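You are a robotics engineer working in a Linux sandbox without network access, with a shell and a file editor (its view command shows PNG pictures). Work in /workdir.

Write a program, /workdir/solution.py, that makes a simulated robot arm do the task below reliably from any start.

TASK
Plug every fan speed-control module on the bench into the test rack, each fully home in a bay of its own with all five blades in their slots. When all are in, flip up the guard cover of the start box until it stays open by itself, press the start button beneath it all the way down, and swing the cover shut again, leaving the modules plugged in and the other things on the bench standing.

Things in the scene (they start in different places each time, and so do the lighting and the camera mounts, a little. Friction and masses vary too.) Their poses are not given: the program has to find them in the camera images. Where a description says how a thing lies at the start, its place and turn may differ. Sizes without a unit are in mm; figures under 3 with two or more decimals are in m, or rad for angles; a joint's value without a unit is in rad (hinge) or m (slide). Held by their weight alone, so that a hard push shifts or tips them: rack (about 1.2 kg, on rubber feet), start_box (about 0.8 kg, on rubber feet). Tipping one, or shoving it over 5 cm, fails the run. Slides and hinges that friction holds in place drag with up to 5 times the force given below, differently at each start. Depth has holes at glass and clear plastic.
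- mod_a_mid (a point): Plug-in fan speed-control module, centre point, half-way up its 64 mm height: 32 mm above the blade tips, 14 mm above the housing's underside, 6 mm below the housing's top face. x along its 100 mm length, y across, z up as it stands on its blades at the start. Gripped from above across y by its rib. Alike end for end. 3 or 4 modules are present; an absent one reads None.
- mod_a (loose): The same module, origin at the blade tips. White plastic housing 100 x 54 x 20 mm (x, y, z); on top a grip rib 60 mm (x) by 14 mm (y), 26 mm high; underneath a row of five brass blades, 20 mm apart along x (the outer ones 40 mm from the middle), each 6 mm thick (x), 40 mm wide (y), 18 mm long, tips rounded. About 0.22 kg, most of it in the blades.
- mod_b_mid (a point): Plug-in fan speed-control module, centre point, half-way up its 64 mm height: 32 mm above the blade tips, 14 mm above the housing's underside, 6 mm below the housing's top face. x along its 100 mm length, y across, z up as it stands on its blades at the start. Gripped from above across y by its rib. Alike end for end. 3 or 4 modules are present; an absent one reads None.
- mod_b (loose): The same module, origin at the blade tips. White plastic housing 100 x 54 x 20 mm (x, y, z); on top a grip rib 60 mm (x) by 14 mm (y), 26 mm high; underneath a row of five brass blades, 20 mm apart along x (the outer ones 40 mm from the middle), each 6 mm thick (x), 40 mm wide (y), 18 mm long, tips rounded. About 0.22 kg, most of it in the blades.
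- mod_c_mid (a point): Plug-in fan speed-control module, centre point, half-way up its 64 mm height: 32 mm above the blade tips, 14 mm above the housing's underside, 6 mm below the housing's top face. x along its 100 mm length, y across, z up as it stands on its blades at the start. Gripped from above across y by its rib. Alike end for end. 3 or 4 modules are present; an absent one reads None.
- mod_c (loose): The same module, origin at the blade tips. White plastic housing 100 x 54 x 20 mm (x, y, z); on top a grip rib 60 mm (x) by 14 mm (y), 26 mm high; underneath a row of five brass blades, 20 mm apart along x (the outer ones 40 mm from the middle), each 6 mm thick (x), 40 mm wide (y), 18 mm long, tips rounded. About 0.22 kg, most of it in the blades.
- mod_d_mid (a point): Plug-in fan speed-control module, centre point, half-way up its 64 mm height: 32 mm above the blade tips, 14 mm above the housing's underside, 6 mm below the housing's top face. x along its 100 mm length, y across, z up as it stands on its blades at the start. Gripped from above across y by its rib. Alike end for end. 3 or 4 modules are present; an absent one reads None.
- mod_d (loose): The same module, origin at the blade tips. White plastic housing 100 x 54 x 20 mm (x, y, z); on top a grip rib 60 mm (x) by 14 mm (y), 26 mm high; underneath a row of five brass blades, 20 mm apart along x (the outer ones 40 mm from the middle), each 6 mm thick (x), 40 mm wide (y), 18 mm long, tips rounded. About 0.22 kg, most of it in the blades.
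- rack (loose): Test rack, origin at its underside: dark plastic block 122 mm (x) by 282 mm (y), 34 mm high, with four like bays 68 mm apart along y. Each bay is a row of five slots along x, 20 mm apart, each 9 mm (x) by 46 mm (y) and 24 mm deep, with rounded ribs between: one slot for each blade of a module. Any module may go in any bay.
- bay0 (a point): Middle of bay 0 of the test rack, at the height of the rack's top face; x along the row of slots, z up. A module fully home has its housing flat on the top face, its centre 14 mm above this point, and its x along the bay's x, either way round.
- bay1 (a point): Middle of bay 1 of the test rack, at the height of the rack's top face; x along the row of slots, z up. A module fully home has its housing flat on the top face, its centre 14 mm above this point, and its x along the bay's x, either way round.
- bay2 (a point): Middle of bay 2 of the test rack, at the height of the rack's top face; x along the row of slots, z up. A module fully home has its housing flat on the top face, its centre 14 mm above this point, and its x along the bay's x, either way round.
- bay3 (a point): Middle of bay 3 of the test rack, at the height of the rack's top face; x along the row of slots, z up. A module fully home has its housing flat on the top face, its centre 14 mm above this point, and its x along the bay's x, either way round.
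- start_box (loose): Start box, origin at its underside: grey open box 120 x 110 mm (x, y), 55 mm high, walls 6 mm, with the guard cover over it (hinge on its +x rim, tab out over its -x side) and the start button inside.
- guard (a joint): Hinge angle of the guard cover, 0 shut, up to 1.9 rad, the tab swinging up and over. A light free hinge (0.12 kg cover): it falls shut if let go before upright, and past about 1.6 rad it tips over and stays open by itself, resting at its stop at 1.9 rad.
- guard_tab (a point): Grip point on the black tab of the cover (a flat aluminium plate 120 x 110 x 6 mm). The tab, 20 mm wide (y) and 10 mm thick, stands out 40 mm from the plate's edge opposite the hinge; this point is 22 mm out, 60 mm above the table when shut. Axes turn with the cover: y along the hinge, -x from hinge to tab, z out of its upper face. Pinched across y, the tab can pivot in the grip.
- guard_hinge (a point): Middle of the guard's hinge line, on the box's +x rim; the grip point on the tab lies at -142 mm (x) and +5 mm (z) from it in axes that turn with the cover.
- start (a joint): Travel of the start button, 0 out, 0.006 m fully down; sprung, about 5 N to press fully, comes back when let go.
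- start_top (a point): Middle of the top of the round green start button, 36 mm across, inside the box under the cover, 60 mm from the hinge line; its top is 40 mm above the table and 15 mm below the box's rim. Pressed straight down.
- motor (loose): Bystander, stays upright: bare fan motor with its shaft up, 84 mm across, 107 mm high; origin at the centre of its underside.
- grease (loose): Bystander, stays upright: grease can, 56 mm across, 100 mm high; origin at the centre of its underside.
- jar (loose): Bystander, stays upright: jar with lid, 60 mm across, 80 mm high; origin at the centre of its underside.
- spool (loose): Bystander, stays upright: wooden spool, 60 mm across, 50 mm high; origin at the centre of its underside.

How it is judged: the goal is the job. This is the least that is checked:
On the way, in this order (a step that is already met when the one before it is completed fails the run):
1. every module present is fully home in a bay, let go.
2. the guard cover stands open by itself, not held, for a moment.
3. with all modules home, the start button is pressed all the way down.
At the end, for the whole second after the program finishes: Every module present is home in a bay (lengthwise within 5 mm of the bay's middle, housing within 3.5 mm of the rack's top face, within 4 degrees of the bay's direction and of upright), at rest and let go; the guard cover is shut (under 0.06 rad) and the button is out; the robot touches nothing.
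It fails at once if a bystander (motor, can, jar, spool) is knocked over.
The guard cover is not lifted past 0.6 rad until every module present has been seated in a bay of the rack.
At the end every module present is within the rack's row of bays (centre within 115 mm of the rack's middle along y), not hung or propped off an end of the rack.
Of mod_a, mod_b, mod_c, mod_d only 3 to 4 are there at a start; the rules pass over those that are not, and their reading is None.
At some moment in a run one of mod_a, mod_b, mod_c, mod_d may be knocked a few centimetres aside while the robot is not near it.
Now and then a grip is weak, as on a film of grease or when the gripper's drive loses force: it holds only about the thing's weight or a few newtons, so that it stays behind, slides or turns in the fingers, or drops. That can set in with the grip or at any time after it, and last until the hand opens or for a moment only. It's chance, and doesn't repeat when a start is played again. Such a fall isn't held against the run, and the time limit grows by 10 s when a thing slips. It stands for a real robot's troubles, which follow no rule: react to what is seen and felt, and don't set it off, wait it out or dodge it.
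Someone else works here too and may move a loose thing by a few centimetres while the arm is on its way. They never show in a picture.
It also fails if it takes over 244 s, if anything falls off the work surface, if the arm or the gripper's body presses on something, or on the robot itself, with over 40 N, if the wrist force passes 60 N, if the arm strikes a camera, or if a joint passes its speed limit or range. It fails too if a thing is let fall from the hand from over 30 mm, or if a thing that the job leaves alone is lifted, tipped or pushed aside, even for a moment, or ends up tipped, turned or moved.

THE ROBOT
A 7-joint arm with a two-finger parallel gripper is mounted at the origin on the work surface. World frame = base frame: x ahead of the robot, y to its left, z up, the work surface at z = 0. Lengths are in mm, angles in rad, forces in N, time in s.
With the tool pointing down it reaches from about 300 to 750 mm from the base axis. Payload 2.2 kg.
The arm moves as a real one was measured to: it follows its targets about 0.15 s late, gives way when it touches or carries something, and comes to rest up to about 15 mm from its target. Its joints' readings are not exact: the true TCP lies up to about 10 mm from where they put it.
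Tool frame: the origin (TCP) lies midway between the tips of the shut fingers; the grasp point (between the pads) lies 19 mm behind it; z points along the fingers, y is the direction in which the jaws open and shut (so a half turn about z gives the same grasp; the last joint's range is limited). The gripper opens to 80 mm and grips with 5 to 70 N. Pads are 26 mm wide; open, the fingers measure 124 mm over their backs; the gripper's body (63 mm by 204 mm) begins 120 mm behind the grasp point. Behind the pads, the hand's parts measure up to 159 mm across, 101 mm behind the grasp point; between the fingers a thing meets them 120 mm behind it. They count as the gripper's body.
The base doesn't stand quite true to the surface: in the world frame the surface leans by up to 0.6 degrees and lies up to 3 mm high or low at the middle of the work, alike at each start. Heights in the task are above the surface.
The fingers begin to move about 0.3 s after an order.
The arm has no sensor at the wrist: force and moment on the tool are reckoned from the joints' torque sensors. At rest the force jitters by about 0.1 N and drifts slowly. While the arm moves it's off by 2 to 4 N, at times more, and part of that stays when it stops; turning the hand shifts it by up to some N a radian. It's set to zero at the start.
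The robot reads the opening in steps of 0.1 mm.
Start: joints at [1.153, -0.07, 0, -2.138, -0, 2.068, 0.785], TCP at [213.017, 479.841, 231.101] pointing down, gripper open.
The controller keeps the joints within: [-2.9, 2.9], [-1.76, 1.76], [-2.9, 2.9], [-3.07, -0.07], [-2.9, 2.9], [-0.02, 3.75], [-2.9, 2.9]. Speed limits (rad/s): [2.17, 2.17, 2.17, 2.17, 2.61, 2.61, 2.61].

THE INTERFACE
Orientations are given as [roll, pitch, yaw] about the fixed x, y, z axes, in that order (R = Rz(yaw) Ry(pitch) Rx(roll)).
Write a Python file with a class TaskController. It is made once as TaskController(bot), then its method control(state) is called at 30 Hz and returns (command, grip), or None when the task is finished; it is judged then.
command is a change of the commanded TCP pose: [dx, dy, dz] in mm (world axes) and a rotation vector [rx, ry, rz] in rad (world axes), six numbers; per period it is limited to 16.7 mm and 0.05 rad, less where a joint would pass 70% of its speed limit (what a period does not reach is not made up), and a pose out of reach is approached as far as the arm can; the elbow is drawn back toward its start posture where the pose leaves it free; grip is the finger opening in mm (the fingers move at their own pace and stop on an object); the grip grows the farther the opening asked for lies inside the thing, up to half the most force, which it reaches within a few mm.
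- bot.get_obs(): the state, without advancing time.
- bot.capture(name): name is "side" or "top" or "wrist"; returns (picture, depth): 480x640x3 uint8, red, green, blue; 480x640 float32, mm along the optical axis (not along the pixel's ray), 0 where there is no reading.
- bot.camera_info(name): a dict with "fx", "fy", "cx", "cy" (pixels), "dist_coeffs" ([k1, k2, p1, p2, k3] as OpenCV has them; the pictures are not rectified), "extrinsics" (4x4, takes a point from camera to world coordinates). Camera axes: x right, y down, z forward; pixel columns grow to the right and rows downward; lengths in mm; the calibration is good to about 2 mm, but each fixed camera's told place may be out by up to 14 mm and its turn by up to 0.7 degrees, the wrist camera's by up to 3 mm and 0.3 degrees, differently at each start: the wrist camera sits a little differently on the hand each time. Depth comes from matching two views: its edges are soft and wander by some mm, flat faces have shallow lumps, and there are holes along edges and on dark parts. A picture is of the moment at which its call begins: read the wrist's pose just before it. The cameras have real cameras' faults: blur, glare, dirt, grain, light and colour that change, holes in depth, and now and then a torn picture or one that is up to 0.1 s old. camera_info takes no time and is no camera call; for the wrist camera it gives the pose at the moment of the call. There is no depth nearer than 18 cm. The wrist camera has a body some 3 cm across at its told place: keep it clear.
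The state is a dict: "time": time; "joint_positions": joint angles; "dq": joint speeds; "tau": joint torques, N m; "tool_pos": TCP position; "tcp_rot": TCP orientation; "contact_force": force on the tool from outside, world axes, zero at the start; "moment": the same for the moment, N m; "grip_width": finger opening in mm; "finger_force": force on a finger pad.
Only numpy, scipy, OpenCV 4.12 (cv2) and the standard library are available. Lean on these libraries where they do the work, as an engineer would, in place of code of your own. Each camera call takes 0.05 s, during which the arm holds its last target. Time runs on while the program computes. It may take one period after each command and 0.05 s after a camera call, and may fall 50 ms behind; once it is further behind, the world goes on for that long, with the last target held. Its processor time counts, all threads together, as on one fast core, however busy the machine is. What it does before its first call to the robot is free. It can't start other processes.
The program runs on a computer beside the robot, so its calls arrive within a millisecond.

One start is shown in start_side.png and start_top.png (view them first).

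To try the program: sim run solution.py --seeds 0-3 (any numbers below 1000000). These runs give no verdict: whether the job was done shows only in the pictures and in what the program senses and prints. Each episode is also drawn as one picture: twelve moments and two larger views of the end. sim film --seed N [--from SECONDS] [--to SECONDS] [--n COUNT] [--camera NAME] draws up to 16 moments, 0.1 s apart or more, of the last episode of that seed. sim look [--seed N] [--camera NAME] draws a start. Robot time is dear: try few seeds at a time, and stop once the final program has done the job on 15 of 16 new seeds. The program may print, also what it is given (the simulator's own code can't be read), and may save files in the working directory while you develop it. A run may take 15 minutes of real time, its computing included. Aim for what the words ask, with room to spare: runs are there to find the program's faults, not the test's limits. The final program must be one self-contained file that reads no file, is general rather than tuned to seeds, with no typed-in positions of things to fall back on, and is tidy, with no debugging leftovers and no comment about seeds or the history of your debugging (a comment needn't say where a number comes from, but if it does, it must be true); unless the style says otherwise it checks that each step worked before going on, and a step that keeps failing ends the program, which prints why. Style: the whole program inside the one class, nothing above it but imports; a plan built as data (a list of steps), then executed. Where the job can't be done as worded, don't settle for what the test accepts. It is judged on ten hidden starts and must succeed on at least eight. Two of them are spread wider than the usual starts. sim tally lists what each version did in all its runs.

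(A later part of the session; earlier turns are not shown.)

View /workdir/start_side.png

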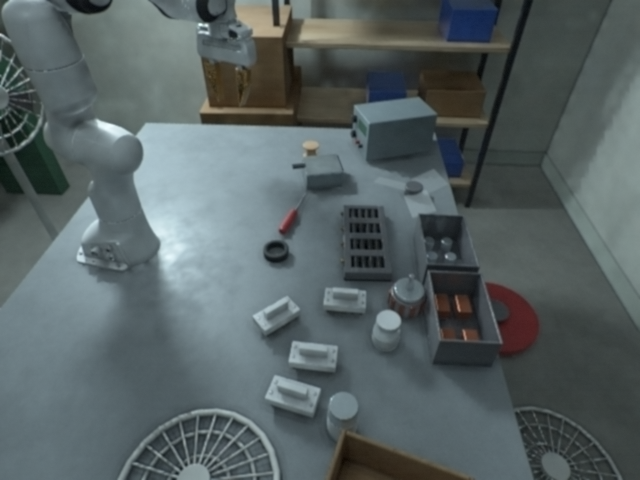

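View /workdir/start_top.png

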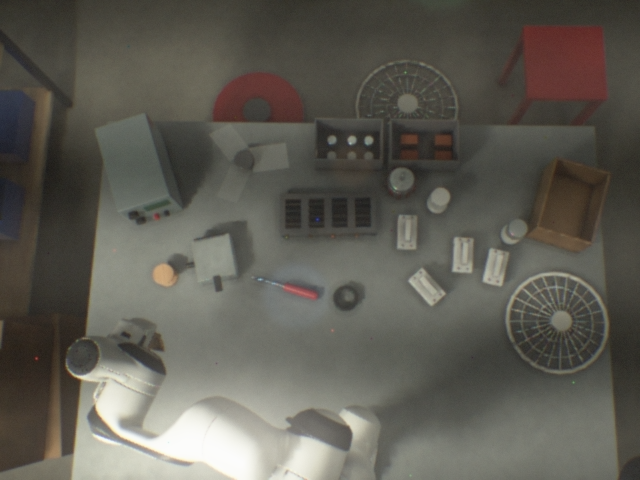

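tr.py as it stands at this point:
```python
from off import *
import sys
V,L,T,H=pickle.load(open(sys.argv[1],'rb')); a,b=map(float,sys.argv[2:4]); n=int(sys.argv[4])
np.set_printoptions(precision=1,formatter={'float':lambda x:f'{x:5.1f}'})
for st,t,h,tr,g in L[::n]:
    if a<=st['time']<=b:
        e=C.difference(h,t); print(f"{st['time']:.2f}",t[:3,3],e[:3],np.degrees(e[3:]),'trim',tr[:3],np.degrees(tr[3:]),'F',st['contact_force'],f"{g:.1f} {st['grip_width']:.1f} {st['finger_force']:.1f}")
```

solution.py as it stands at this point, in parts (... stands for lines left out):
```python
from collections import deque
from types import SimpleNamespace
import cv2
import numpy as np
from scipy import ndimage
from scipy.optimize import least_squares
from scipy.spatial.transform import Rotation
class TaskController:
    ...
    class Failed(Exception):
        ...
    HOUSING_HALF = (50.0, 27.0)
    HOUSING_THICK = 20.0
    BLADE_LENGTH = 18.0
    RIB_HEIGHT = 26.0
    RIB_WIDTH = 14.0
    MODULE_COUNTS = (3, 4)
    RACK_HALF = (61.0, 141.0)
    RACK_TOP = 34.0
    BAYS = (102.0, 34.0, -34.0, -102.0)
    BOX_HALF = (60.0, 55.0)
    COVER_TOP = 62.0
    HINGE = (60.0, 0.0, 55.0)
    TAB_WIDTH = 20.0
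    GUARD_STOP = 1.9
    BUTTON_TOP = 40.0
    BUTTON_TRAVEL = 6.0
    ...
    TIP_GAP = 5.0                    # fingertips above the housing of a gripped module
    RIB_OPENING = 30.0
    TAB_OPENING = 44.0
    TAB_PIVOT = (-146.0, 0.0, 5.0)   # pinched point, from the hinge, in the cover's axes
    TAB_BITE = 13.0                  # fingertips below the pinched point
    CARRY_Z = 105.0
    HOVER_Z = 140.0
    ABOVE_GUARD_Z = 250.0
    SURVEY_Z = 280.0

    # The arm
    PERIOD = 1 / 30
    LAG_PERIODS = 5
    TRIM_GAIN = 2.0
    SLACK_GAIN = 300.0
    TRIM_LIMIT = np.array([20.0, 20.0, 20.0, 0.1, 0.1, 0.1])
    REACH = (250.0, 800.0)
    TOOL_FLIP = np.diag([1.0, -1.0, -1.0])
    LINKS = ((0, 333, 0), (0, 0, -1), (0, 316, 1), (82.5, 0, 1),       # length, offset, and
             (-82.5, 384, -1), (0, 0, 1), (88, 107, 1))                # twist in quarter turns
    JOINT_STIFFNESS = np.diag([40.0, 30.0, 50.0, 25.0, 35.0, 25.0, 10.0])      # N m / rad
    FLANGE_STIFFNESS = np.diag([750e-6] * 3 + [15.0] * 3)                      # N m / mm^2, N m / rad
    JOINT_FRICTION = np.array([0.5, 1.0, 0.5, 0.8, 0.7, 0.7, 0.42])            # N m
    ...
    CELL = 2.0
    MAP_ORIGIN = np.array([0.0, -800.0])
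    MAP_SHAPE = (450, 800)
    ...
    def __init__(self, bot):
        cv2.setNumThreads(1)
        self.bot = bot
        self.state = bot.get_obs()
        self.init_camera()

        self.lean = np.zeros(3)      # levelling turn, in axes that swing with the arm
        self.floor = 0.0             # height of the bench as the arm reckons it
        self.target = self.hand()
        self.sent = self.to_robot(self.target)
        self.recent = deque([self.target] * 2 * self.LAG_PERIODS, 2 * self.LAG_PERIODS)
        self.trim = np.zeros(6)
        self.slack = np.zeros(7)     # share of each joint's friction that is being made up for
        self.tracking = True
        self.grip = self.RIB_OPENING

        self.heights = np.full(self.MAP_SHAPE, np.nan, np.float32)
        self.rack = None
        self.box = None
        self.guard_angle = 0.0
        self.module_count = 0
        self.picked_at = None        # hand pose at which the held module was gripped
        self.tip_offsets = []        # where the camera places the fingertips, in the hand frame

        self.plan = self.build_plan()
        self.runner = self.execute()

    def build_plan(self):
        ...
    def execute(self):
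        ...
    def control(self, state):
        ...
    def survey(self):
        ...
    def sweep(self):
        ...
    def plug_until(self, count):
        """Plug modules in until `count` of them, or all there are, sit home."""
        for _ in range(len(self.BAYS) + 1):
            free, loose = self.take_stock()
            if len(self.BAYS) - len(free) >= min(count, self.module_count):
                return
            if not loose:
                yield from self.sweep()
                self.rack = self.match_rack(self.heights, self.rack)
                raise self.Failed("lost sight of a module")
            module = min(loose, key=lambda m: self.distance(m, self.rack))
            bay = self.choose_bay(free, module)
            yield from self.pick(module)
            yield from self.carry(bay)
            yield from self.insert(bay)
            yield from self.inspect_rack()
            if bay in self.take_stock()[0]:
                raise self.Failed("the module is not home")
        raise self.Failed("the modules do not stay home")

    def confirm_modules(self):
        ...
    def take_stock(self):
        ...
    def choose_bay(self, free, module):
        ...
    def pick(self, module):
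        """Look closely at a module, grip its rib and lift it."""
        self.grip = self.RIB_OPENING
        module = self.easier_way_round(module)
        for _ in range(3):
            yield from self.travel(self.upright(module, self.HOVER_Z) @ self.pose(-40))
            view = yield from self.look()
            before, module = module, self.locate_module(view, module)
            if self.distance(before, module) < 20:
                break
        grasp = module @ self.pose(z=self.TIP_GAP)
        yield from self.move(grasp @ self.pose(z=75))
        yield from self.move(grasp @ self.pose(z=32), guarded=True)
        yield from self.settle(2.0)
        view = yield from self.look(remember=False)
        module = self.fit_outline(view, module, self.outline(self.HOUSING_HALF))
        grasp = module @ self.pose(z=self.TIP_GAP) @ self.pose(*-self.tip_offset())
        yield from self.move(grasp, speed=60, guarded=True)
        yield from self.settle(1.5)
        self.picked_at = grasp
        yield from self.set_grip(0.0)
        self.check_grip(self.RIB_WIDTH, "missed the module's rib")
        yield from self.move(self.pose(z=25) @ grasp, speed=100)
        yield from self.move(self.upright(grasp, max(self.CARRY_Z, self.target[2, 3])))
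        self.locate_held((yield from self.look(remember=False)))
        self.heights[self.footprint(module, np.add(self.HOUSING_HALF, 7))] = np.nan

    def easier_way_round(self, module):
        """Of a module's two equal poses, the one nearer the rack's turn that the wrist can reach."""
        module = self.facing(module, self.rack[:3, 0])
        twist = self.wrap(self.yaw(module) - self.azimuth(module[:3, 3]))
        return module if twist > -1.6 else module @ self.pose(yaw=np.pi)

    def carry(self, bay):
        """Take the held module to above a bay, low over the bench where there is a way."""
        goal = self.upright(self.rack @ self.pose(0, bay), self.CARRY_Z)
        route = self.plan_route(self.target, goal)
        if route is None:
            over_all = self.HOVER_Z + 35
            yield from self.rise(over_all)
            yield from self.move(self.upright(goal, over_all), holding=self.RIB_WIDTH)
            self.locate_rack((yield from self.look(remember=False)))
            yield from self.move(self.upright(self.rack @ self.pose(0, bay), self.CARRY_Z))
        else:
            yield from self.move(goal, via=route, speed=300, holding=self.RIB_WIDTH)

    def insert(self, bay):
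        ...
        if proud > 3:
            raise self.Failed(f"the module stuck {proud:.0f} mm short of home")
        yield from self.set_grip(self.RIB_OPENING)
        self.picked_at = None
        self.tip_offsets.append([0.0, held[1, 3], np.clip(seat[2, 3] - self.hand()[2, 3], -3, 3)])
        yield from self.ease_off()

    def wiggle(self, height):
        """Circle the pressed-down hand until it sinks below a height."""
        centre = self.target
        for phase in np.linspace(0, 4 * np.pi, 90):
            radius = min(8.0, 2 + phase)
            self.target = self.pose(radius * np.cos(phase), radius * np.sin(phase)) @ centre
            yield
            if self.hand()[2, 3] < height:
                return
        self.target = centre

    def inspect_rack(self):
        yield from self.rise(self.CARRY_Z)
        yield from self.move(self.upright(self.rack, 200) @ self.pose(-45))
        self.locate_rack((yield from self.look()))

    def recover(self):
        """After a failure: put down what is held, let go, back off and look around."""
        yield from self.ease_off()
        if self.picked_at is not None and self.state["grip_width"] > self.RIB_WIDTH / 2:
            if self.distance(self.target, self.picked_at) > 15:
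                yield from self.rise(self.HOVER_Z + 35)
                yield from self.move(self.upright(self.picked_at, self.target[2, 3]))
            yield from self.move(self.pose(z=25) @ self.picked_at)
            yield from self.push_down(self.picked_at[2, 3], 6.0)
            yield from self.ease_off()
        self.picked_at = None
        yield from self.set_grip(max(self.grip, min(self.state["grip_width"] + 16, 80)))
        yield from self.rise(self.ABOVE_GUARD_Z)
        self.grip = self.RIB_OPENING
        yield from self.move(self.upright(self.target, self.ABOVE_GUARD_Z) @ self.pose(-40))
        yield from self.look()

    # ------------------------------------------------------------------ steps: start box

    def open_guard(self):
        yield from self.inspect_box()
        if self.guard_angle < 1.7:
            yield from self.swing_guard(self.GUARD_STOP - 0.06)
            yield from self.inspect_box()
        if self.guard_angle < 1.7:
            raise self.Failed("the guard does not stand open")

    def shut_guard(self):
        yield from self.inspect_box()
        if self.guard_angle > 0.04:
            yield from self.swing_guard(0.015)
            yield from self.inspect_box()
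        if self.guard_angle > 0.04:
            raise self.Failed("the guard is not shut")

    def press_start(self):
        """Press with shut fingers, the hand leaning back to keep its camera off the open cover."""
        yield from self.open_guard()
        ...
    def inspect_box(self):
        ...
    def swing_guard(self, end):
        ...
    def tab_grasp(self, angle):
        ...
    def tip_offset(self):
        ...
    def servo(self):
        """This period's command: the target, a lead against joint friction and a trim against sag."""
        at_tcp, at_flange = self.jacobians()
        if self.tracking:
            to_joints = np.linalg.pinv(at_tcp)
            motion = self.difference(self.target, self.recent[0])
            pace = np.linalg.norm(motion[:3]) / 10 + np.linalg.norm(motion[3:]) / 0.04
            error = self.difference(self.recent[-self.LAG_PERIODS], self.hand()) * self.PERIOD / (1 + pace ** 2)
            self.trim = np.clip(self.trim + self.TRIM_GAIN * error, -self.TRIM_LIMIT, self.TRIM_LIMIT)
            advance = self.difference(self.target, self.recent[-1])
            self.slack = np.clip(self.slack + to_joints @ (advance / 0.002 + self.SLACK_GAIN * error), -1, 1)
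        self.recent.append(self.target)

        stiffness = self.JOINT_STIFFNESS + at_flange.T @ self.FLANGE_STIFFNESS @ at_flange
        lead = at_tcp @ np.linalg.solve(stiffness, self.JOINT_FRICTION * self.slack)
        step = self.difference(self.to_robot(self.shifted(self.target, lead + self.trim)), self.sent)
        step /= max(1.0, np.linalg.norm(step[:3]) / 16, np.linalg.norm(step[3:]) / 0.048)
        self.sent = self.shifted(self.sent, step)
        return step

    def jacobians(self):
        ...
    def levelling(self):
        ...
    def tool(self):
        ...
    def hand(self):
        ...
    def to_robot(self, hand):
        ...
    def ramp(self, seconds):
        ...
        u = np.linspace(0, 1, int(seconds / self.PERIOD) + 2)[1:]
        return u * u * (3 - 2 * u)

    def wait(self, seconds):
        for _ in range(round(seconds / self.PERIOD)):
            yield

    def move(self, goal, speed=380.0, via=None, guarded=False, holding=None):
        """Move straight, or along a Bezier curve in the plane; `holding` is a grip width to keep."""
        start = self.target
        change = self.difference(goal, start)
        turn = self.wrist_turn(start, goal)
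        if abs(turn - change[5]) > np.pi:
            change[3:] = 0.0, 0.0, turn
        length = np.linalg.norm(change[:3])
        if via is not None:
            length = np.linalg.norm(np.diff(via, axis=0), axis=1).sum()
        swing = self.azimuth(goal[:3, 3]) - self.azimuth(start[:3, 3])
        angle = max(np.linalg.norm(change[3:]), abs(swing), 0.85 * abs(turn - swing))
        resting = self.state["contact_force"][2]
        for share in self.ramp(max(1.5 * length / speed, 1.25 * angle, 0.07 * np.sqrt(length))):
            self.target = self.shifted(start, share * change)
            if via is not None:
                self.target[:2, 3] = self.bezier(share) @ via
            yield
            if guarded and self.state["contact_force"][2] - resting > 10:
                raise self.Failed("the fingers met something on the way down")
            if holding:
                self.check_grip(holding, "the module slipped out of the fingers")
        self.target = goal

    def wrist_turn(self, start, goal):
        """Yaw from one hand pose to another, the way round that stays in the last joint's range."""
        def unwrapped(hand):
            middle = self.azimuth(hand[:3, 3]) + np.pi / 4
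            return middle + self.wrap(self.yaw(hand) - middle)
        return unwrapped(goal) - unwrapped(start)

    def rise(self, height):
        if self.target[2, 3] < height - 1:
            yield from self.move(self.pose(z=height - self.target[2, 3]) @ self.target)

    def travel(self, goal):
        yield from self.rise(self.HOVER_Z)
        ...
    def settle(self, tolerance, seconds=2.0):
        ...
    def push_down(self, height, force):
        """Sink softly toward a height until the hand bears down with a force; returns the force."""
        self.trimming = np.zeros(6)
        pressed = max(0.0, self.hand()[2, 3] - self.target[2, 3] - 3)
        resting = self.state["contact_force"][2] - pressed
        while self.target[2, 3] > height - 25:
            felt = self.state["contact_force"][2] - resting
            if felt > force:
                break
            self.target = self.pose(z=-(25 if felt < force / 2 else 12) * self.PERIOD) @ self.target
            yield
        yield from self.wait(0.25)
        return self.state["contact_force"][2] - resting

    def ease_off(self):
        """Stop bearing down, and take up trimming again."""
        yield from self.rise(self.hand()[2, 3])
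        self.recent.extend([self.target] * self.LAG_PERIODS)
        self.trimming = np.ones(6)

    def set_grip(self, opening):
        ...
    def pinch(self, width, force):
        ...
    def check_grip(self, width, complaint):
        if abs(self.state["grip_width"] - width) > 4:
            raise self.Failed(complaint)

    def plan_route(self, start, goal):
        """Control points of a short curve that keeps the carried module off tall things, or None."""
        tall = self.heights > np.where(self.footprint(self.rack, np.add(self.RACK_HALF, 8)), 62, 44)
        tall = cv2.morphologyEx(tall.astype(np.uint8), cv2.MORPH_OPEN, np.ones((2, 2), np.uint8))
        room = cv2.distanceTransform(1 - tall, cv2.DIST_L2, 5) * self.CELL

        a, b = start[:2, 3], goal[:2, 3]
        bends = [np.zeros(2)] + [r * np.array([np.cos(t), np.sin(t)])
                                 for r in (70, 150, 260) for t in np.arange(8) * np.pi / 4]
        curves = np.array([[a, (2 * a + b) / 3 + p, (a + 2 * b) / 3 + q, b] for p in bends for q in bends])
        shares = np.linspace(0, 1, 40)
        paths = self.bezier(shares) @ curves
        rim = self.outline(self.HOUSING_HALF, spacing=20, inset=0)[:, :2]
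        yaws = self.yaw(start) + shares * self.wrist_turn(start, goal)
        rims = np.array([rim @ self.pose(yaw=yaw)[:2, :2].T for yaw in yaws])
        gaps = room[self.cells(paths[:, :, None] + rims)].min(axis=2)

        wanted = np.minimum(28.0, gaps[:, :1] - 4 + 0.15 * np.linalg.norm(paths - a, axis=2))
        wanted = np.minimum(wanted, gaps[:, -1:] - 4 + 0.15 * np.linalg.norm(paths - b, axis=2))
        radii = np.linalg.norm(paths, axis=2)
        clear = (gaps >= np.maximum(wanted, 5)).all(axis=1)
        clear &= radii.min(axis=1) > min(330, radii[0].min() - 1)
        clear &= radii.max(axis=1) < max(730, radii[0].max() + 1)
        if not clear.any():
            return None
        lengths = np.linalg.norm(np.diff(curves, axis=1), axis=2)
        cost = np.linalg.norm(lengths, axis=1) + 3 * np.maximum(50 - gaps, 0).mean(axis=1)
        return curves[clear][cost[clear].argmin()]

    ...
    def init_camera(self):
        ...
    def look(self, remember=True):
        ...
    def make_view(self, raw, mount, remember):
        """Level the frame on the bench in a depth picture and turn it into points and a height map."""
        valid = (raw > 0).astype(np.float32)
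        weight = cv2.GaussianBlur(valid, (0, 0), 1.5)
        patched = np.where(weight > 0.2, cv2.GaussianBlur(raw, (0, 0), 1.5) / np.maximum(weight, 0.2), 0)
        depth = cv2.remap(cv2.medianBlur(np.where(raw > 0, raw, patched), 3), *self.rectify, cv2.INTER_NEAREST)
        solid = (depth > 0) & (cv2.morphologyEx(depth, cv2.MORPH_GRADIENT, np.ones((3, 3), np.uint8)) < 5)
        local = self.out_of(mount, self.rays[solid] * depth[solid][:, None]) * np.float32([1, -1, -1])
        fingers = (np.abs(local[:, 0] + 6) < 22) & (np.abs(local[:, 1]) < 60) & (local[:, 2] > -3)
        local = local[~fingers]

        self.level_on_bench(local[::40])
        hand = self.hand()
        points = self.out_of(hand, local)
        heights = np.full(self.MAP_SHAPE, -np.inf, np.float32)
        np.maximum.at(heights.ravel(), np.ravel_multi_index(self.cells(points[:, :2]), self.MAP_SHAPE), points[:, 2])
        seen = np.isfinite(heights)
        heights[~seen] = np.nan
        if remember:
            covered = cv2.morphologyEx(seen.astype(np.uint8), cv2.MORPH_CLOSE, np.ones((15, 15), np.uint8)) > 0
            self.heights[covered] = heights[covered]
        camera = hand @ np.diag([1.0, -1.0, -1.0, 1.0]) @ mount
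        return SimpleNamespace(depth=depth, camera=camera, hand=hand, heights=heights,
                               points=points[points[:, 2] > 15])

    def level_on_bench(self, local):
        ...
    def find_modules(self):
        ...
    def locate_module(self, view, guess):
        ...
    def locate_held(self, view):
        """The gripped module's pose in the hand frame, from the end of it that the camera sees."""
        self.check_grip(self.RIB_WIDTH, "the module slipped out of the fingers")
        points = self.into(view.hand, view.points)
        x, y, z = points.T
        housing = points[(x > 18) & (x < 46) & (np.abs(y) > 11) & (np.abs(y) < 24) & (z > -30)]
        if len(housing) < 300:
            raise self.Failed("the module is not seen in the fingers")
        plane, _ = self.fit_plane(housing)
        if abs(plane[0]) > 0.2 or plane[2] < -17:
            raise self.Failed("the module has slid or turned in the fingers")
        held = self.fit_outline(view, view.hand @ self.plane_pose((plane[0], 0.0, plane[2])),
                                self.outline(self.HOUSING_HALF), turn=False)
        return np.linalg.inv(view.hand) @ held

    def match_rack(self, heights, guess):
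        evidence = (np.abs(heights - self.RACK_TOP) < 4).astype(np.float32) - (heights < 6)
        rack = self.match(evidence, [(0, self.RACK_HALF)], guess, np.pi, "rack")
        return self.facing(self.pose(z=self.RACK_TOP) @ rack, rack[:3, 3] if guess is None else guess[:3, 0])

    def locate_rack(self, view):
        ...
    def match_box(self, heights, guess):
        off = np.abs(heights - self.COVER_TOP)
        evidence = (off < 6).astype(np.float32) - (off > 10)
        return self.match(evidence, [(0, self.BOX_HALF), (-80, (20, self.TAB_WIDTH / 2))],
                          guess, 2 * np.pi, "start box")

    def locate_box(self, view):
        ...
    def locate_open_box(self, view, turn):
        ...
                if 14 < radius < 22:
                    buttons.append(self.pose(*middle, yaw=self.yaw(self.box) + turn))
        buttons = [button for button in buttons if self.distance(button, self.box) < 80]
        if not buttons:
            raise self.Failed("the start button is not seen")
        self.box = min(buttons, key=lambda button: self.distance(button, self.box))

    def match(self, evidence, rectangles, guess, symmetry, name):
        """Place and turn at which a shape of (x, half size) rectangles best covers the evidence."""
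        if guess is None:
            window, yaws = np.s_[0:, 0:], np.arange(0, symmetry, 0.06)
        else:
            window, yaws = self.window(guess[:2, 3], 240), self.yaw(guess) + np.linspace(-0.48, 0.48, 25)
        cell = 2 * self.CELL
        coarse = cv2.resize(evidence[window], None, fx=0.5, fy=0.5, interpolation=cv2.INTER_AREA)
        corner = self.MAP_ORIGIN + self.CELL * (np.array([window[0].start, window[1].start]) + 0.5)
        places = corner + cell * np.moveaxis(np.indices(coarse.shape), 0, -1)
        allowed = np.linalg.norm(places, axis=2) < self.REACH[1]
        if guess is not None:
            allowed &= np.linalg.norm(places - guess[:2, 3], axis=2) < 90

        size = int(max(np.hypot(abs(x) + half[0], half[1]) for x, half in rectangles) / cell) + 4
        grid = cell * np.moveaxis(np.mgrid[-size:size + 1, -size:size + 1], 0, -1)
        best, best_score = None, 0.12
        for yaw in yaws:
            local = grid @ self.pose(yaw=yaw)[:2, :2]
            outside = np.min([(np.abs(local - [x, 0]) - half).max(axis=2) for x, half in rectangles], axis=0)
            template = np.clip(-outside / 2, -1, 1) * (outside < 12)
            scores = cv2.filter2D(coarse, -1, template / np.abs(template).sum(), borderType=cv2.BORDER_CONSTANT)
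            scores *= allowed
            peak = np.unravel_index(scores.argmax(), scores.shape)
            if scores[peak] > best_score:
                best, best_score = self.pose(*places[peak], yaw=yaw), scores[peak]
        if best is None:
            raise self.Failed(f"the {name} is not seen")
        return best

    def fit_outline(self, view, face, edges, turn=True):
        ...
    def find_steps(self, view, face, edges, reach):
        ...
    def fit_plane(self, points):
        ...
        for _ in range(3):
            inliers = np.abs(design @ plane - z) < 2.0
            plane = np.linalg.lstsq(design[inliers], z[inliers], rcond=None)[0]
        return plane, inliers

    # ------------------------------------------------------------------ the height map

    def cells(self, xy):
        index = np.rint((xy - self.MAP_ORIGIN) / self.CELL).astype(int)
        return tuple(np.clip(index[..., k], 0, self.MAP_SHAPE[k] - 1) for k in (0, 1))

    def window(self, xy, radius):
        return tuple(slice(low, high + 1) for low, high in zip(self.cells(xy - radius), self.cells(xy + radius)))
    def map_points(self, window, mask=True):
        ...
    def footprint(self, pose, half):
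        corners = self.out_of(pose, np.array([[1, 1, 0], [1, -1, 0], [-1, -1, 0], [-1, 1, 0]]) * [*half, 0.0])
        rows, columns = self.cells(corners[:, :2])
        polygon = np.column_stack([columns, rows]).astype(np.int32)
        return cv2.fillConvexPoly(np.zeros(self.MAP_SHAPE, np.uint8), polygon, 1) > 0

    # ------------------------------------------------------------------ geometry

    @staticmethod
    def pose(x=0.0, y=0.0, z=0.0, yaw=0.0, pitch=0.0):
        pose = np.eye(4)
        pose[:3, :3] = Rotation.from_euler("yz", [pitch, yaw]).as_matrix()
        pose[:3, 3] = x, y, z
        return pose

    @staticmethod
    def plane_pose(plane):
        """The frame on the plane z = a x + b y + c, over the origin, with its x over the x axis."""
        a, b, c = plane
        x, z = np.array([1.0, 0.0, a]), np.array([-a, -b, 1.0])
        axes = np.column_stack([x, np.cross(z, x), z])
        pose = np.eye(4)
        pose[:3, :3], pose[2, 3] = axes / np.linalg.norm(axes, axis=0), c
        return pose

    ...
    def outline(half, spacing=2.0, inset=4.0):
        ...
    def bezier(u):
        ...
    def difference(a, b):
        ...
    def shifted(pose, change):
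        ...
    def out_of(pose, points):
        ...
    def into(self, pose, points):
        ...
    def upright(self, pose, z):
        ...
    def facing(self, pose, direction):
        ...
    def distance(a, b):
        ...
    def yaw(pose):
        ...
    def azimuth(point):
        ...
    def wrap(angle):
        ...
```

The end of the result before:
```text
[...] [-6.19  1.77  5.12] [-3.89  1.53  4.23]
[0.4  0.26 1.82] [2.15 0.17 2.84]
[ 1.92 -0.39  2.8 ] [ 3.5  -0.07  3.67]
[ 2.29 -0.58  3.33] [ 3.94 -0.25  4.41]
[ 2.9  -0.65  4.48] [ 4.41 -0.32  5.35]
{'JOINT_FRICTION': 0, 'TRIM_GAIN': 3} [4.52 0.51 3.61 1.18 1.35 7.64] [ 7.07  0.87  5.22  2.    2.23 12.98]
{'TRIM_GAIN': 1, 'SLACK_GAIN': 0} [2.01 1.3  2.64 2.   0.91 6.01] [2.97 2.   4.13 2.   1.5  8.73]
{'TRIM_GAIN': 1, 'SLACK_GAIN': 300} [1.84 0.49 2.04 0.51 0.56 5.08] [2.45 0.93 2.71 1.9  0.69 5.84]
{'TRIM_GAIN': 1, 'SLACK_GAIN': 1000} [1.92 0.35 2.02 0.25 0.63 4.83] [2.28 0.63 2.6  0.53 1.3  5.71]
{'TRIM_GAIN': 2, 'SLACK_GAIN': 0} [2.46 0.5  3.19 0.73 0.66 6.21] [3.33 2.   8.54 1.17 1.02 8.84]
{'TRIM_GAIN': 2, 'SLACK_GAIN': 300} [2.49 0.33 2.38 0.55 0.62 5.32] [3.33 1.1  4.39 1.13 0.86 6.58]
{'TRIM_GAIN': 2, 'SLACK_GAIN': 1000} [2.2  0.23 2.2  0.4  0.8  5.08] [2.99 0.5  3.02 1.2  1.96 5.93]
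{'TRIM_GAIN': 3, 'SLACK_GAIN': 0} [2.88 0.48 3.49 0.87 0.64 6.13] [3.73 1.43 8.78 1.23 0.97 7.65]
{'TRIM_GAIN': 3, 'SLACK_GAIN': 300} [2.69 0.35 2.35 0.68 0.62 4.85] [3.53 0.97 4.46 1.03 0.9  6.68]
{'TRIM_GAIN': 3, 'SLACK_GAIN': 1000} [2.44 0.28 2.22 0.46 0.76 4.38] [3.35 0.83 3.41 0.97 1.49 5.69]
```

```bash
cd /workdir; sim tally; python3 tr.py d/r669*.pk 99.5 102 2; python3 - <<'E'
s=open('solution.py').read()
def R(a,b):
    global s
    assert s.count(a)==1,(a,s.count(a)); s=s.replace(a,b)
R("TRIM_GAIN = 2.0","TRIM_GAIN = 1.0"); R("SLACK_GAIN = 300.0","SLACK_GAIN = 700.0")
R('''        self.trimming = np.zeros(6)
        pressed = max(0.0, self.hand()[2, 3] - self.target[2, 3] - 3)
        resting = self.state["contact_force"][2] - pressed
        while self.target[2, 3] > height - 25:
            felt = self.state["contact_force"][2] - resting
            if felt > force:
                break
''','''        if self.tracking:
            self.resting_force = self.state["contact_force"][2]
        while self.target[2, 3] > height - 28:
            felt = self.state["contact_force"][2] - self.resting_force
            if felt > force:
                break
            self.tracking = self.tracking and felt < 3.5
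''')
R('''        yield from self.wait(0.25)
        return self.state["contact_force"][2] - resting''','''        self.tracking = False
        yield from self.wait(0.2)
        return self.state["contact_force"][2] - self.resting_force''')
R('''        """Stop bearing down, and take up trimming again."""
        yield from self.rise(self.hand()[2, 3])
        self.recent.extend([self.target] * self.LAG_PERIODS)
        self.trimming = np.ones(6)
''','''        """Stop bearing down, and take up tracking the target again."""
        yield from self.rise(self.hand()[2, 3])
        self.tracking = True
''')
R('''        self.tracking = True
        self.grip''','''        self.tracking = True         # off while the hand bears on something
        self.resting_force = 0.0
        self.grip''')
R('''        if abs(self.state["grip_width"] - width) > 4:''','''        if not width - 6 < self.state["grip_width"] < width + 4:''')
R('''        evidence = (np.abs(heights - self.RACK_TOP) < 4).astype(np.float32) - (heights < 6)
''','''        evidence = self.evidence(heights, np.abs(heights - self.RACK_TOP) < 4, heights < 6)
''')
R('''        evidence = (off < 6).astype(np.float32) - (off > 10)
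''','''        evidence = self.evidence(heights, off < 6, off > 10)
''')
R('''    def match(self,''','''    def evidence(self, heights, on_face, off_face):
        """+1 for cells on a face; -1 for cells off it, and for the unseen shadows beside those."""
        shadow = np.isnan(heights) & self.morph(off_face, cv2.MORPH_DILATE, 21)
        return on_face.astype(np.float32) - (off_face | shadow & ~self.morph(on_face, cv2.MORPH_DILATE, 3))

    def match(self,''')
R('''    def cells(self''','''    @staticmethod
    def morph(mask, operation, size):
        return cv2.morphologyEx(mask.astype(np.uint8), operation, np.ones((size, size), np.uint8)) > 0

    def cells(self''')
R('''            covered = cv2.morphologyEx(seen.astype(np.uint8), cv2.MORPH_CLOSE, np.ones((15, 15), np.uint8)) > 0
            self.heights[covered] = heights[covered]
''','''            # Round a thing that has moved, what the map holds for the unseen shadows is stale too.
            moved = self.morph(np.abs(heights - self.heights) > 10, cv2.MORPH_OPEN, 6)
            fresh = seen | self.morph(moved, cv2.MORPH_DILATE, 31) & self.morph(seen, cv2.MORPH_CLOSE, 15)
            self.heights[fresh] = heights[fresh]
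''')
R('''        tall = cv2.morphologyEx(tall.astype(np.uint8), cv2.MORPH_OPEN, np.ones((2, 2), np.uint8))
        room = cv2.distanceTransform(1 - tall, cv2.DIST_L2, 5) * self.CELL''','''        tall = self.morph(tall, cv2.MORPH_OPEN, 2)
        room = cv2.distanceTransform(np.uint8(~tall), cv2.DIST_L2, 5) * self.CELL''')
R("grasp @ self.pose(z=32), guarded=True)","grasp @ self.pose(z=32), speed=90, guarded=True)")
R('''        yield from self.move(self.pose(z=25) @ grasp, speed=100)
        yield from self.move(self.upright(grasp, max(self.CARRY_Z, self.target[2, 3])))
''','''        if module[2, 2] < 1 - 1e-6:
            yield from self.move(grasp @ self.pose(z=25), speed=60)
        yield from self.move(self.upright(self.target, self.CARRY_Z), speed=100)
''')
a=s.index('    def carry('); b=s.index('    def wiggle')
s=s[:a]+'''    def carry(self, place):
        """Take the held module to above a place, low over the bench where there is a way."""
        goal = self.upright(place, self.CARRY_Z)
        route = self.plan_route(self.target, goal)
        if route is None:
            yield from self.rise(self.ABOVE_ALL_Z)
            yield from self.move(self.upright(goal, self.ABOVE_ALL_Z), holding=True)
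        yield from self.move(goal, via=route, speed=300, holding=True)

    def insert(self, bay):
        """Line the held module up with a bay by sight, push it home by feel and let go."""
        for _ in range(5):
            view = yield from self.look(remember=False)
            held = self.locate_held(view)
            self.locate_rack(view)
            seat = self.rack @ self.pose(0, bay, self.HOUSING_THICK)
            home = seat @ np.linalg.inv(held)
            ready = self.pose(z=self.BLADE_LENGTH + 6) @ home
            above = self.target[2, 3] - ready[2, 3]
            if self.distance(ready, self.target) > 6:
                yield from self.move(self.pose(z=max(above, 0)) @ ready, speed=100)
                continue
            yield from self.move(ready, speed=50)
            yield from self.settle(1.0)
            if above < 3:
                break
        else:
            raise self.Failed("could not line the module up with its bay")
        yield from self.push_down(home[2, 3], 8.0)
        if self.hand()[2, 3] - home[2, 3] > 3:
            yield from self.wiggle(home[2, 3] + 8)
            yield from self.push_down(home[2, 3], 14.0)
        proud = self.hand()[2, 3] - home[2, 3]
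        if proud > 3:
            raise self.Failed(f"the module stuck {proud:.0f} mm short of home")
        yield from self.set_grip(self.RIB_OPENING)
        self.picked_at = None
        # The opened fingers sink onto the housing, which shows the true height of their tips.
        self.tip_offsets.append([0.0, held[1, 3], np.clip(seat[2, 3] - self.hand()[2, 3], -3, 3)])
        yield from self.ease_off()

'''+s[b:]
R("yield from self.carry(bay)","yield from self.carry(self.rack @ self.pose(0, bay))")
R("    ABOVE_GUARD_Z =","    ABOVE_ALL_Z = 175.0\n    ABOVE_GUARD_Z =")
R('''        yield from self.rise(self.CARRY_Z)
        yield from self.move(self.upright(self.rack, 200)''','''        yield from self.rise(self.CARRY_Z, speed=150)
        yield from self.move(self.upright(self.rack, 200)''')
R('''    def rise(self, height):''','''    def rise(self, height, speed=250.0):''')
R('''height - self.target[2, 3]) @ self.target)''','''height - self.target[2, 3]) @ self.target, speed)''')
R('''holding=None):
        """Move straight, or along a Bezier curve in the plane; `holding` is a grip width to keep."""''','''holding=False):
        """Move straight, or `via` a Bezier curve in the plane, watching for a bump or a lost module."""''')
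R("self.check_grip(holding,","self.check_grip(self.RIB_WIDTH,")
a=s.index('    def recover('); b=s.index('    # ------------------------------------------------------------------ steps: start')
s=s[:a]+'''    def recover(self):
        """After a failure: put down what is held, let go, back off and look around."""
        yield from self.ease_off()
        if self.picked_at is not None and self.state["grip_width"] > self.RIB_WIDTH / 2:
            try:
                yield from self.put_down()
            except self.Failed as why:
                print(f"{self.state['time']:6.1f} s  while putting the module down: {why}")
        self.picked_at = None
        yield from self.set_grip(min(self.state["grip_width"] + 16, 80) if self.grip < 25 else self.grip)
        yield from self.rise(self.target[2, 3] + 40, speed=100)
        yield from self.rise(self.ABOVE_GUARD_Z)
        self.grip = self.RIB_OPENING
        x, y, z = self.target[:3, 3]
        outward = self.pose(yaw=self.azimuth((x, y)))
        yield from self.move(outward @ self.pose(np.clip(np.hypot(x, y) - 50, 330, 620), 0, self.ABOVE_GUARD_Z))
        yield from self.look()

    def put_down(self):
        """Stand the held module where it came from if the hand is still there, else on bare bench."""
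        if self.distance(self.target, self.picked_at) > 10 or self.picked_at[2, 3] > 48:
            room = cv2.distanceTransform(np.uint8(self.morph(self.heights < 5, cv2.MORPH_CLOSE, 3)), cv2.DIST_L2, 5)
            spots = self.MAP_ORIGIN + self.CELL * np.argwhere(room * self.CELL > min(75, room.max() * self.CELL - 1))
            cost = np.linalg.norm(spots - self.target[:2, 3], axis=1)
            cost += 10 * np.maximum(np.abs(np.linalg.norm(spots, axis=1) - 530) - 150, 0)
            yield from self.rise(self.CARRY_Z, speed=100)
            yield from self.carry(self.pose(*spots[cost.argmin()], yaw=self.yaw(self.target)))
        yield from self.move(self.upright(self.target, 85), speed=60)
        yield from self.settle(2.0)
        yield from self.push_down(self.BLADE_LENGTH + self.HOUSING_THICK, 8.0)
        yield from self.ease_off()

'''+s[b:]
s=s.replace("x, y, z = self.target[:3, 3]\n        outward","x, y = self.target[:2, 3]\n        outward")
open('solution.py','w').write(s)
E
python3 c.py | head -9; python3 off.py | grep -E '^w[0-3] '
```

```text
version 1, probe.py: 2 runs, on seeds 1-2; peak wrist force 2 N, highest fall 0 mm, largest shift of a thing to be left alone 0 mm
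version 2, dev.py: 1 runs, on seeds 1; peak wrist force 10 N, highest fall 18 mm, largest shift of a thing to be left alone 0 mm
The program as it stands hasn't run.
99.50 [560.7 -157.7  42.2] [  2.4  -0.4  -0.2] [ -0.1  -0.6  -0.1] trim [  0.8   3.2   2.1] [  1.1   0.4  -1.5] F [ -5.1   3.0  -0.1] 30.0 30.0 0.0
99.57 [560.7 -157.7  42.2] [  2.3  -0.4  -0.3] [ -0.1  -0.5  -0.1] trim [  0.3   3.3   2.1] [  1.1   0.5  -1.5] F [ -5.0   2.8  -0.4] 30.0 30.0 0.0
99.63 [560.7 -157.7  42.2] [  1.9  -0.3  -0.4] [ -0.1  -0.5  -0.1] trim [ -0.0   3.3   2.2] [  1.2   0.6  -1.5] F [ -5.0   3.0  -0.3] 30.0 30.0 0.0
99.70 [560.7 -157.7  42.2] [  1.4  -0.1  -0.6] [ -0.0  -0.4  -0.1] trim [ -0.3   3.4   2.3] [  1.2   0.7  -1.5] F [ -4.9   2.6  -1.0] 30.0 30.0 0.0
99.77 [560.7 -157.7  42.2] [  0.9  -0.0  -0.7] [ -0.0  -0.3  -0.1] trim [ -0.6   3.4   2.4] [  1.2   0.7  -1.5] F [ -4.6   2.5  -0.7] 30.0 30.0 0.0
99.83 [560.7 -157.7  42.2] [  0.6   0.1  -0.7] [  0.0  -0.2  -0.1] trim [ -0.7   3.3   2.6] [  1.2   0.8  -1.5] F [ -4.4   3.0  -0.5] 0.0 30.0 0.0
99.90 [560.7 -157.7  42.2] [  0.4   0.2  -0.6] [  0.0  -0.1  -0.1] trim [ -0.8   3.3   2.7] [  1.2   0.8  -1.5] F [ -4.3   2.7  -0.6] 0.0 30.0 0.0
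99.97 [560.7 -157.7  42.2] [  0.3   0.2  -0.5] [  0.1  -0.1  -0.1] trim [ -0.8   3.3   2.8] [  1.2   0.8  -1.5] F [ -4.3   2.9  -0.3] 0.0 30.0 0.0
100.03 [560.7 -157.7  42.2] [  0.2   0.3  -0.3] [  0.1  -0.0  -0.1] trim [ -0.9   3.2   2.9] [  1.1   0.8  -1.4] F [ -4.1   3.0  -0.4] 0.0 30.0 0.0
100.10 [560.7 -157.7  42.2] [  0.2   0.3  -0.2] [  0.1  -0.0  -0.1] trim [ -0.9   3.1   2.9] [  1.1   0.8  -1.4] F [ -4.2   2.9  -0.5] 0.0 30.0 0.0
100.17 [560.7 -157.7  42.2] [  0.2   0.3  -0.2] [  0.1   0.0  -0.1] trim [ -1.0   3.1   2.9] [  1.1   0.8  -1.4] F [ -4.2   2.9  -0.5] 0.0 26.6 0.0
100.23 [560.7 -157.7  42.2] [  0.2   0.3  -0.2] [  0.1   0.0  -0.1] trim [ -1.0   3.0   3.0] [  1.1   0.8  -1.4] F [ -4.3   3.0  -0.6] 0.0 20.8 0.0
100.30 [560.7 -157.7  42.2] [  0.2   0.3  -0.2] [  0.1   0.0  -0.1] trim [ -1.0   3.0   3.0] [  1.1   0.8  -1.4] F [ -3.5   3.3  -0.1] 0.0 14.2 0.5
100.37 [560.7 -157.7  42.2] [  0.1   0.4  -0.1] [  0.1   0.0  -0.1] trim [ -1.0   2.9   3.0] [  1.0   0.8  -1.4] F [ -4.5   2.9  -1.3] 0.0 11.5 35.0
100.43 [560.7 -157.7  42.7] [  0.1   0.4  -0.6] [  0.1   0.0  -0.1] trim [ -1.1   2.8   3.1] [  1.0   0.8  -1.4] F [ -4.5   3.2  -1.0] 0.0 11.5 35.0
100.50 [560.7 -157.7  46.1] [  0.1   0.4  -4.1] [  0.1   0.0  -0.1] trim [ -1.1   2.7   3.1] [  1.0   0.8  -1.3] F [ -4.5   3.2  -1.0] 0.0 11.5 35.0
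100.57 [560.7 -157.7  51.6] [  0.1   0.4  -9.5] [  0.1   0.0  -0.1] trim [ -1.1   2.7   3.1] [  1.0   0.8  -1.3] F [ -4.6   3.2  -1.3] 0.0 11.5 35.0
100.63 [560.7 -157.7  57.8] [  0.1   0.4 -15.6] [  0.1   0.1  -0.1] trim [ -1.1   2.6   3.3] [  1.0   0.8  -1.3] F [ -4.7   3.2  -3.3] 0.0 11.5 35.0
100.70 [560.7 -157.7  63.3] [  0.4   0.3 -20.1] [  0.1   0.1  -0.1] trim [ -1.1   2.6   3.9] [  0.9   0.8  -1.3] F [ -5.1   3.4  -4.4] 0.0 11.5 35.0
100.77 [560.7 -157.7  66.7] [  1.4   0.1 -20.5] [  0.2   0.2  -0.1] trim [ -1.3   2.5   5.0] [  0.9   0.8  -1.3] F [ -5.3   3.3  -4.3] 0.0 11.5 35.0
100.83 [560.7 -157.7  67.9] [  2.6  -0.2 -16.2] [  0.2   0.1  -0.1] trim [ -1.7   2.6   6.5] [  0.9   0.7  -1.3] F [ -5.0   4.2  -3.3] 0.0 11.5 35.0
100.90 [560.7 -157.7  72.3] [  3.5  -0.4 -14.0] [  0.2   0.1  -0.1] trim [ -2.3   2.6   7.9] [  0.9   0.7  -1.3] F [ -4.6   4.6  -1.7] 0.0 11.5 35.0
100.97 [560.7 -157.7  79.7] [  3.5  -0.4 -15.1] [  0.2   0.0  -0.1] trim [ -2.9   2.7   8.5] [  0.8   0.7  -1.3] F [ -4.5   4.8  -0.9] 0.0 11.5 35.0
101.03 [560.7 -157.7  88.3] [  2.9  -0.1 -18.5] [  0.2   0.0  -0.1] trim [ -3.2   2.7   8.6] [  0.8   0.7  -1.3] F [ -4.6   4.1  -2.5] 0.0 11.5 35.0
101.10 [560.7 -157.7  96.5] [  2.2   0.1 -21.3] [  0.2   0.1  -0.1] trim [ -3.4   2.7   8.6] [  0.8   0.7  -1.3] F [ -4.6   3.6  -2.4] 0.0 11.5 35.0
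101.17 [560.7 -157.7 102.6] [  1.7   0.4 -20.8] [  0.2   0.1  -0.1] trim [ -3.6   2.7   8.8] [  0.8   0.7  -1.3] F [ -4.8   4.1  -2.8] 0.0 11.5 35.0
101.23 [560.7 -157.7 105.0] [  1.6   0.6 -15.2] [  0.3   0.0  -0.1] trim [ -3.8   2.6   9.1] [  0.7   0.7  -1.2] F [ -3.7   4.2  -4.2] 0.0 11.5 35.0
101.30 [560.7 -157.7 105.0] [  1.5   0.7  -6.5] [  0.3  -0.0  -0.1] trim [ -4.1   2.5   9.4] [  0.7   0.7  -1.2] F [ -4.5   3.6  -3.2] 0.0 11.5 35.0
101.37 [560.7 -157.7 105.0] [  1.1   0.9   0.9] [  0.3  -0.1  -0.1] trim [ -4.3   2.3   9.3] [  0.6   0.7  -1.2] F [ -3.9   3.4  -1.2] 0.0 12.3 18.8
101.43 [560.7 -157.7 105.0] [  0.3   1.1   5.5] [  0.3  -0.1  -0.1] trim [ -4.4   2.1   8.4] [  0.6   0.7  -1.2] F [ -4.2   3.9  -2.2] 0.0 11.0 35.0
101.50 [560.7 -157.7 105.0] [ -0.5   1.4   6.7] [  0.3  -0.0  -0.1] trim [ -4.4   1.8   7.1] [  0.5   0.7  -1.2] F [ -3.8   3.7  -2.4] 0.0 11.0 35.0
101.57 [560.7 -157.7 105.6] [ -1.1   1.5   5.4] [  0.4   0.1  -0.1] trim [ -4.2   1.6   5.8] [  0.5   0.7  -1.2] F [ -3.3   3.5  -3.7] 0.0 11.0 35.0
101.68 [560.7 -157.7 110.2] [ -2.3   1.8  -0.9] [  0.4   0.3  -0.1] trim [ -3.8   1.2   4.9] [  0.4   0.7  -1.2] F [ -3.6   3.8  -3.3] 0.0 11.0 35.0
101.75 [560.7 -157.7 118.2] [ -2.6   1.9  -9.7] [  0.4   0.3  -0.1] trim [ -3.4   0.9   4.4] [  0.3   0.6  -1.1] F [ -3.7   3.6  -2.8] 0.0 11.0 35.0
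101.82 [560.7 -157.7 128.5] [ -2.6   1.9 -20.1] [  0.4   0.3  -0.1] trim [ -3.1   0.7   4.1] [  0.3   0.6  -1.1] F [ -4.1   3.8  -3.0] 0.0 11.0 35.0
101.88 [560.7 -157.7 140.0] [ -1.6   1.6 -30.2] [  0.4   0.2  -0.1] trim [ -3.0   0.6   4.4] [  0.2   0.6  -1.1] F [ -5.0   4.3  -4.3] 0.0 11.0 35.0
101.95 [560.7 -157.7 151.5] [  0.2   1.2 -37.1] [  0.4   0.0  -0.1] trim [ -3.0   0.5   4.9] [  0.2   0.6  -1.1] F [ -4.7   5.5  -4.9] 0.0 11.0 35.0
[671.0 139.0 34.0 | 0.0 0.0 -0.7]
[174.  44.] [-5.51 -2.05  1.6 ]
[170.  44.] [-5.41 -2.07  1.7 ]
[667.0 133.0 34.0 | 0.0 0.0 1.5]
[282.  72.] [-2.3  0.1  1.9]
[282.  69.] [-2.2  0.2  2. ]
[667.0 129.0 34.0 | 0.0 0.0 1.5]
[239.  70.] [-5.6   0.1   1.83]
[238.  29.] [-3.4   0.69  1.93]
w0 [500.7 261.8 0.0 | 0.0 0.0 9.0] 0.00040680021129027404
w1 [501.3 263.0 0.0 | 0.0 0.0 9.3] 0.0004033110649835386
w2 [668.9 131.9 34.0 | 0.0 0.0 1.2]
w3 [669.6 132.7 34.0 | 0.0 0.0 1.4]
w0 [479.9 385.6 0.0 | 0.0 0.0 -29.9] 0.00013113766437263856
w1 [480.4 386.4 0.0 | 0.0 0.0 -29.8] 0.0008309134376738362
w2 [538.3 64.4 34.0 | 0.0 0.0 -13.5]
w3 [538.9 64.5 34.0 | 0.0 0.0 -13.4]
```

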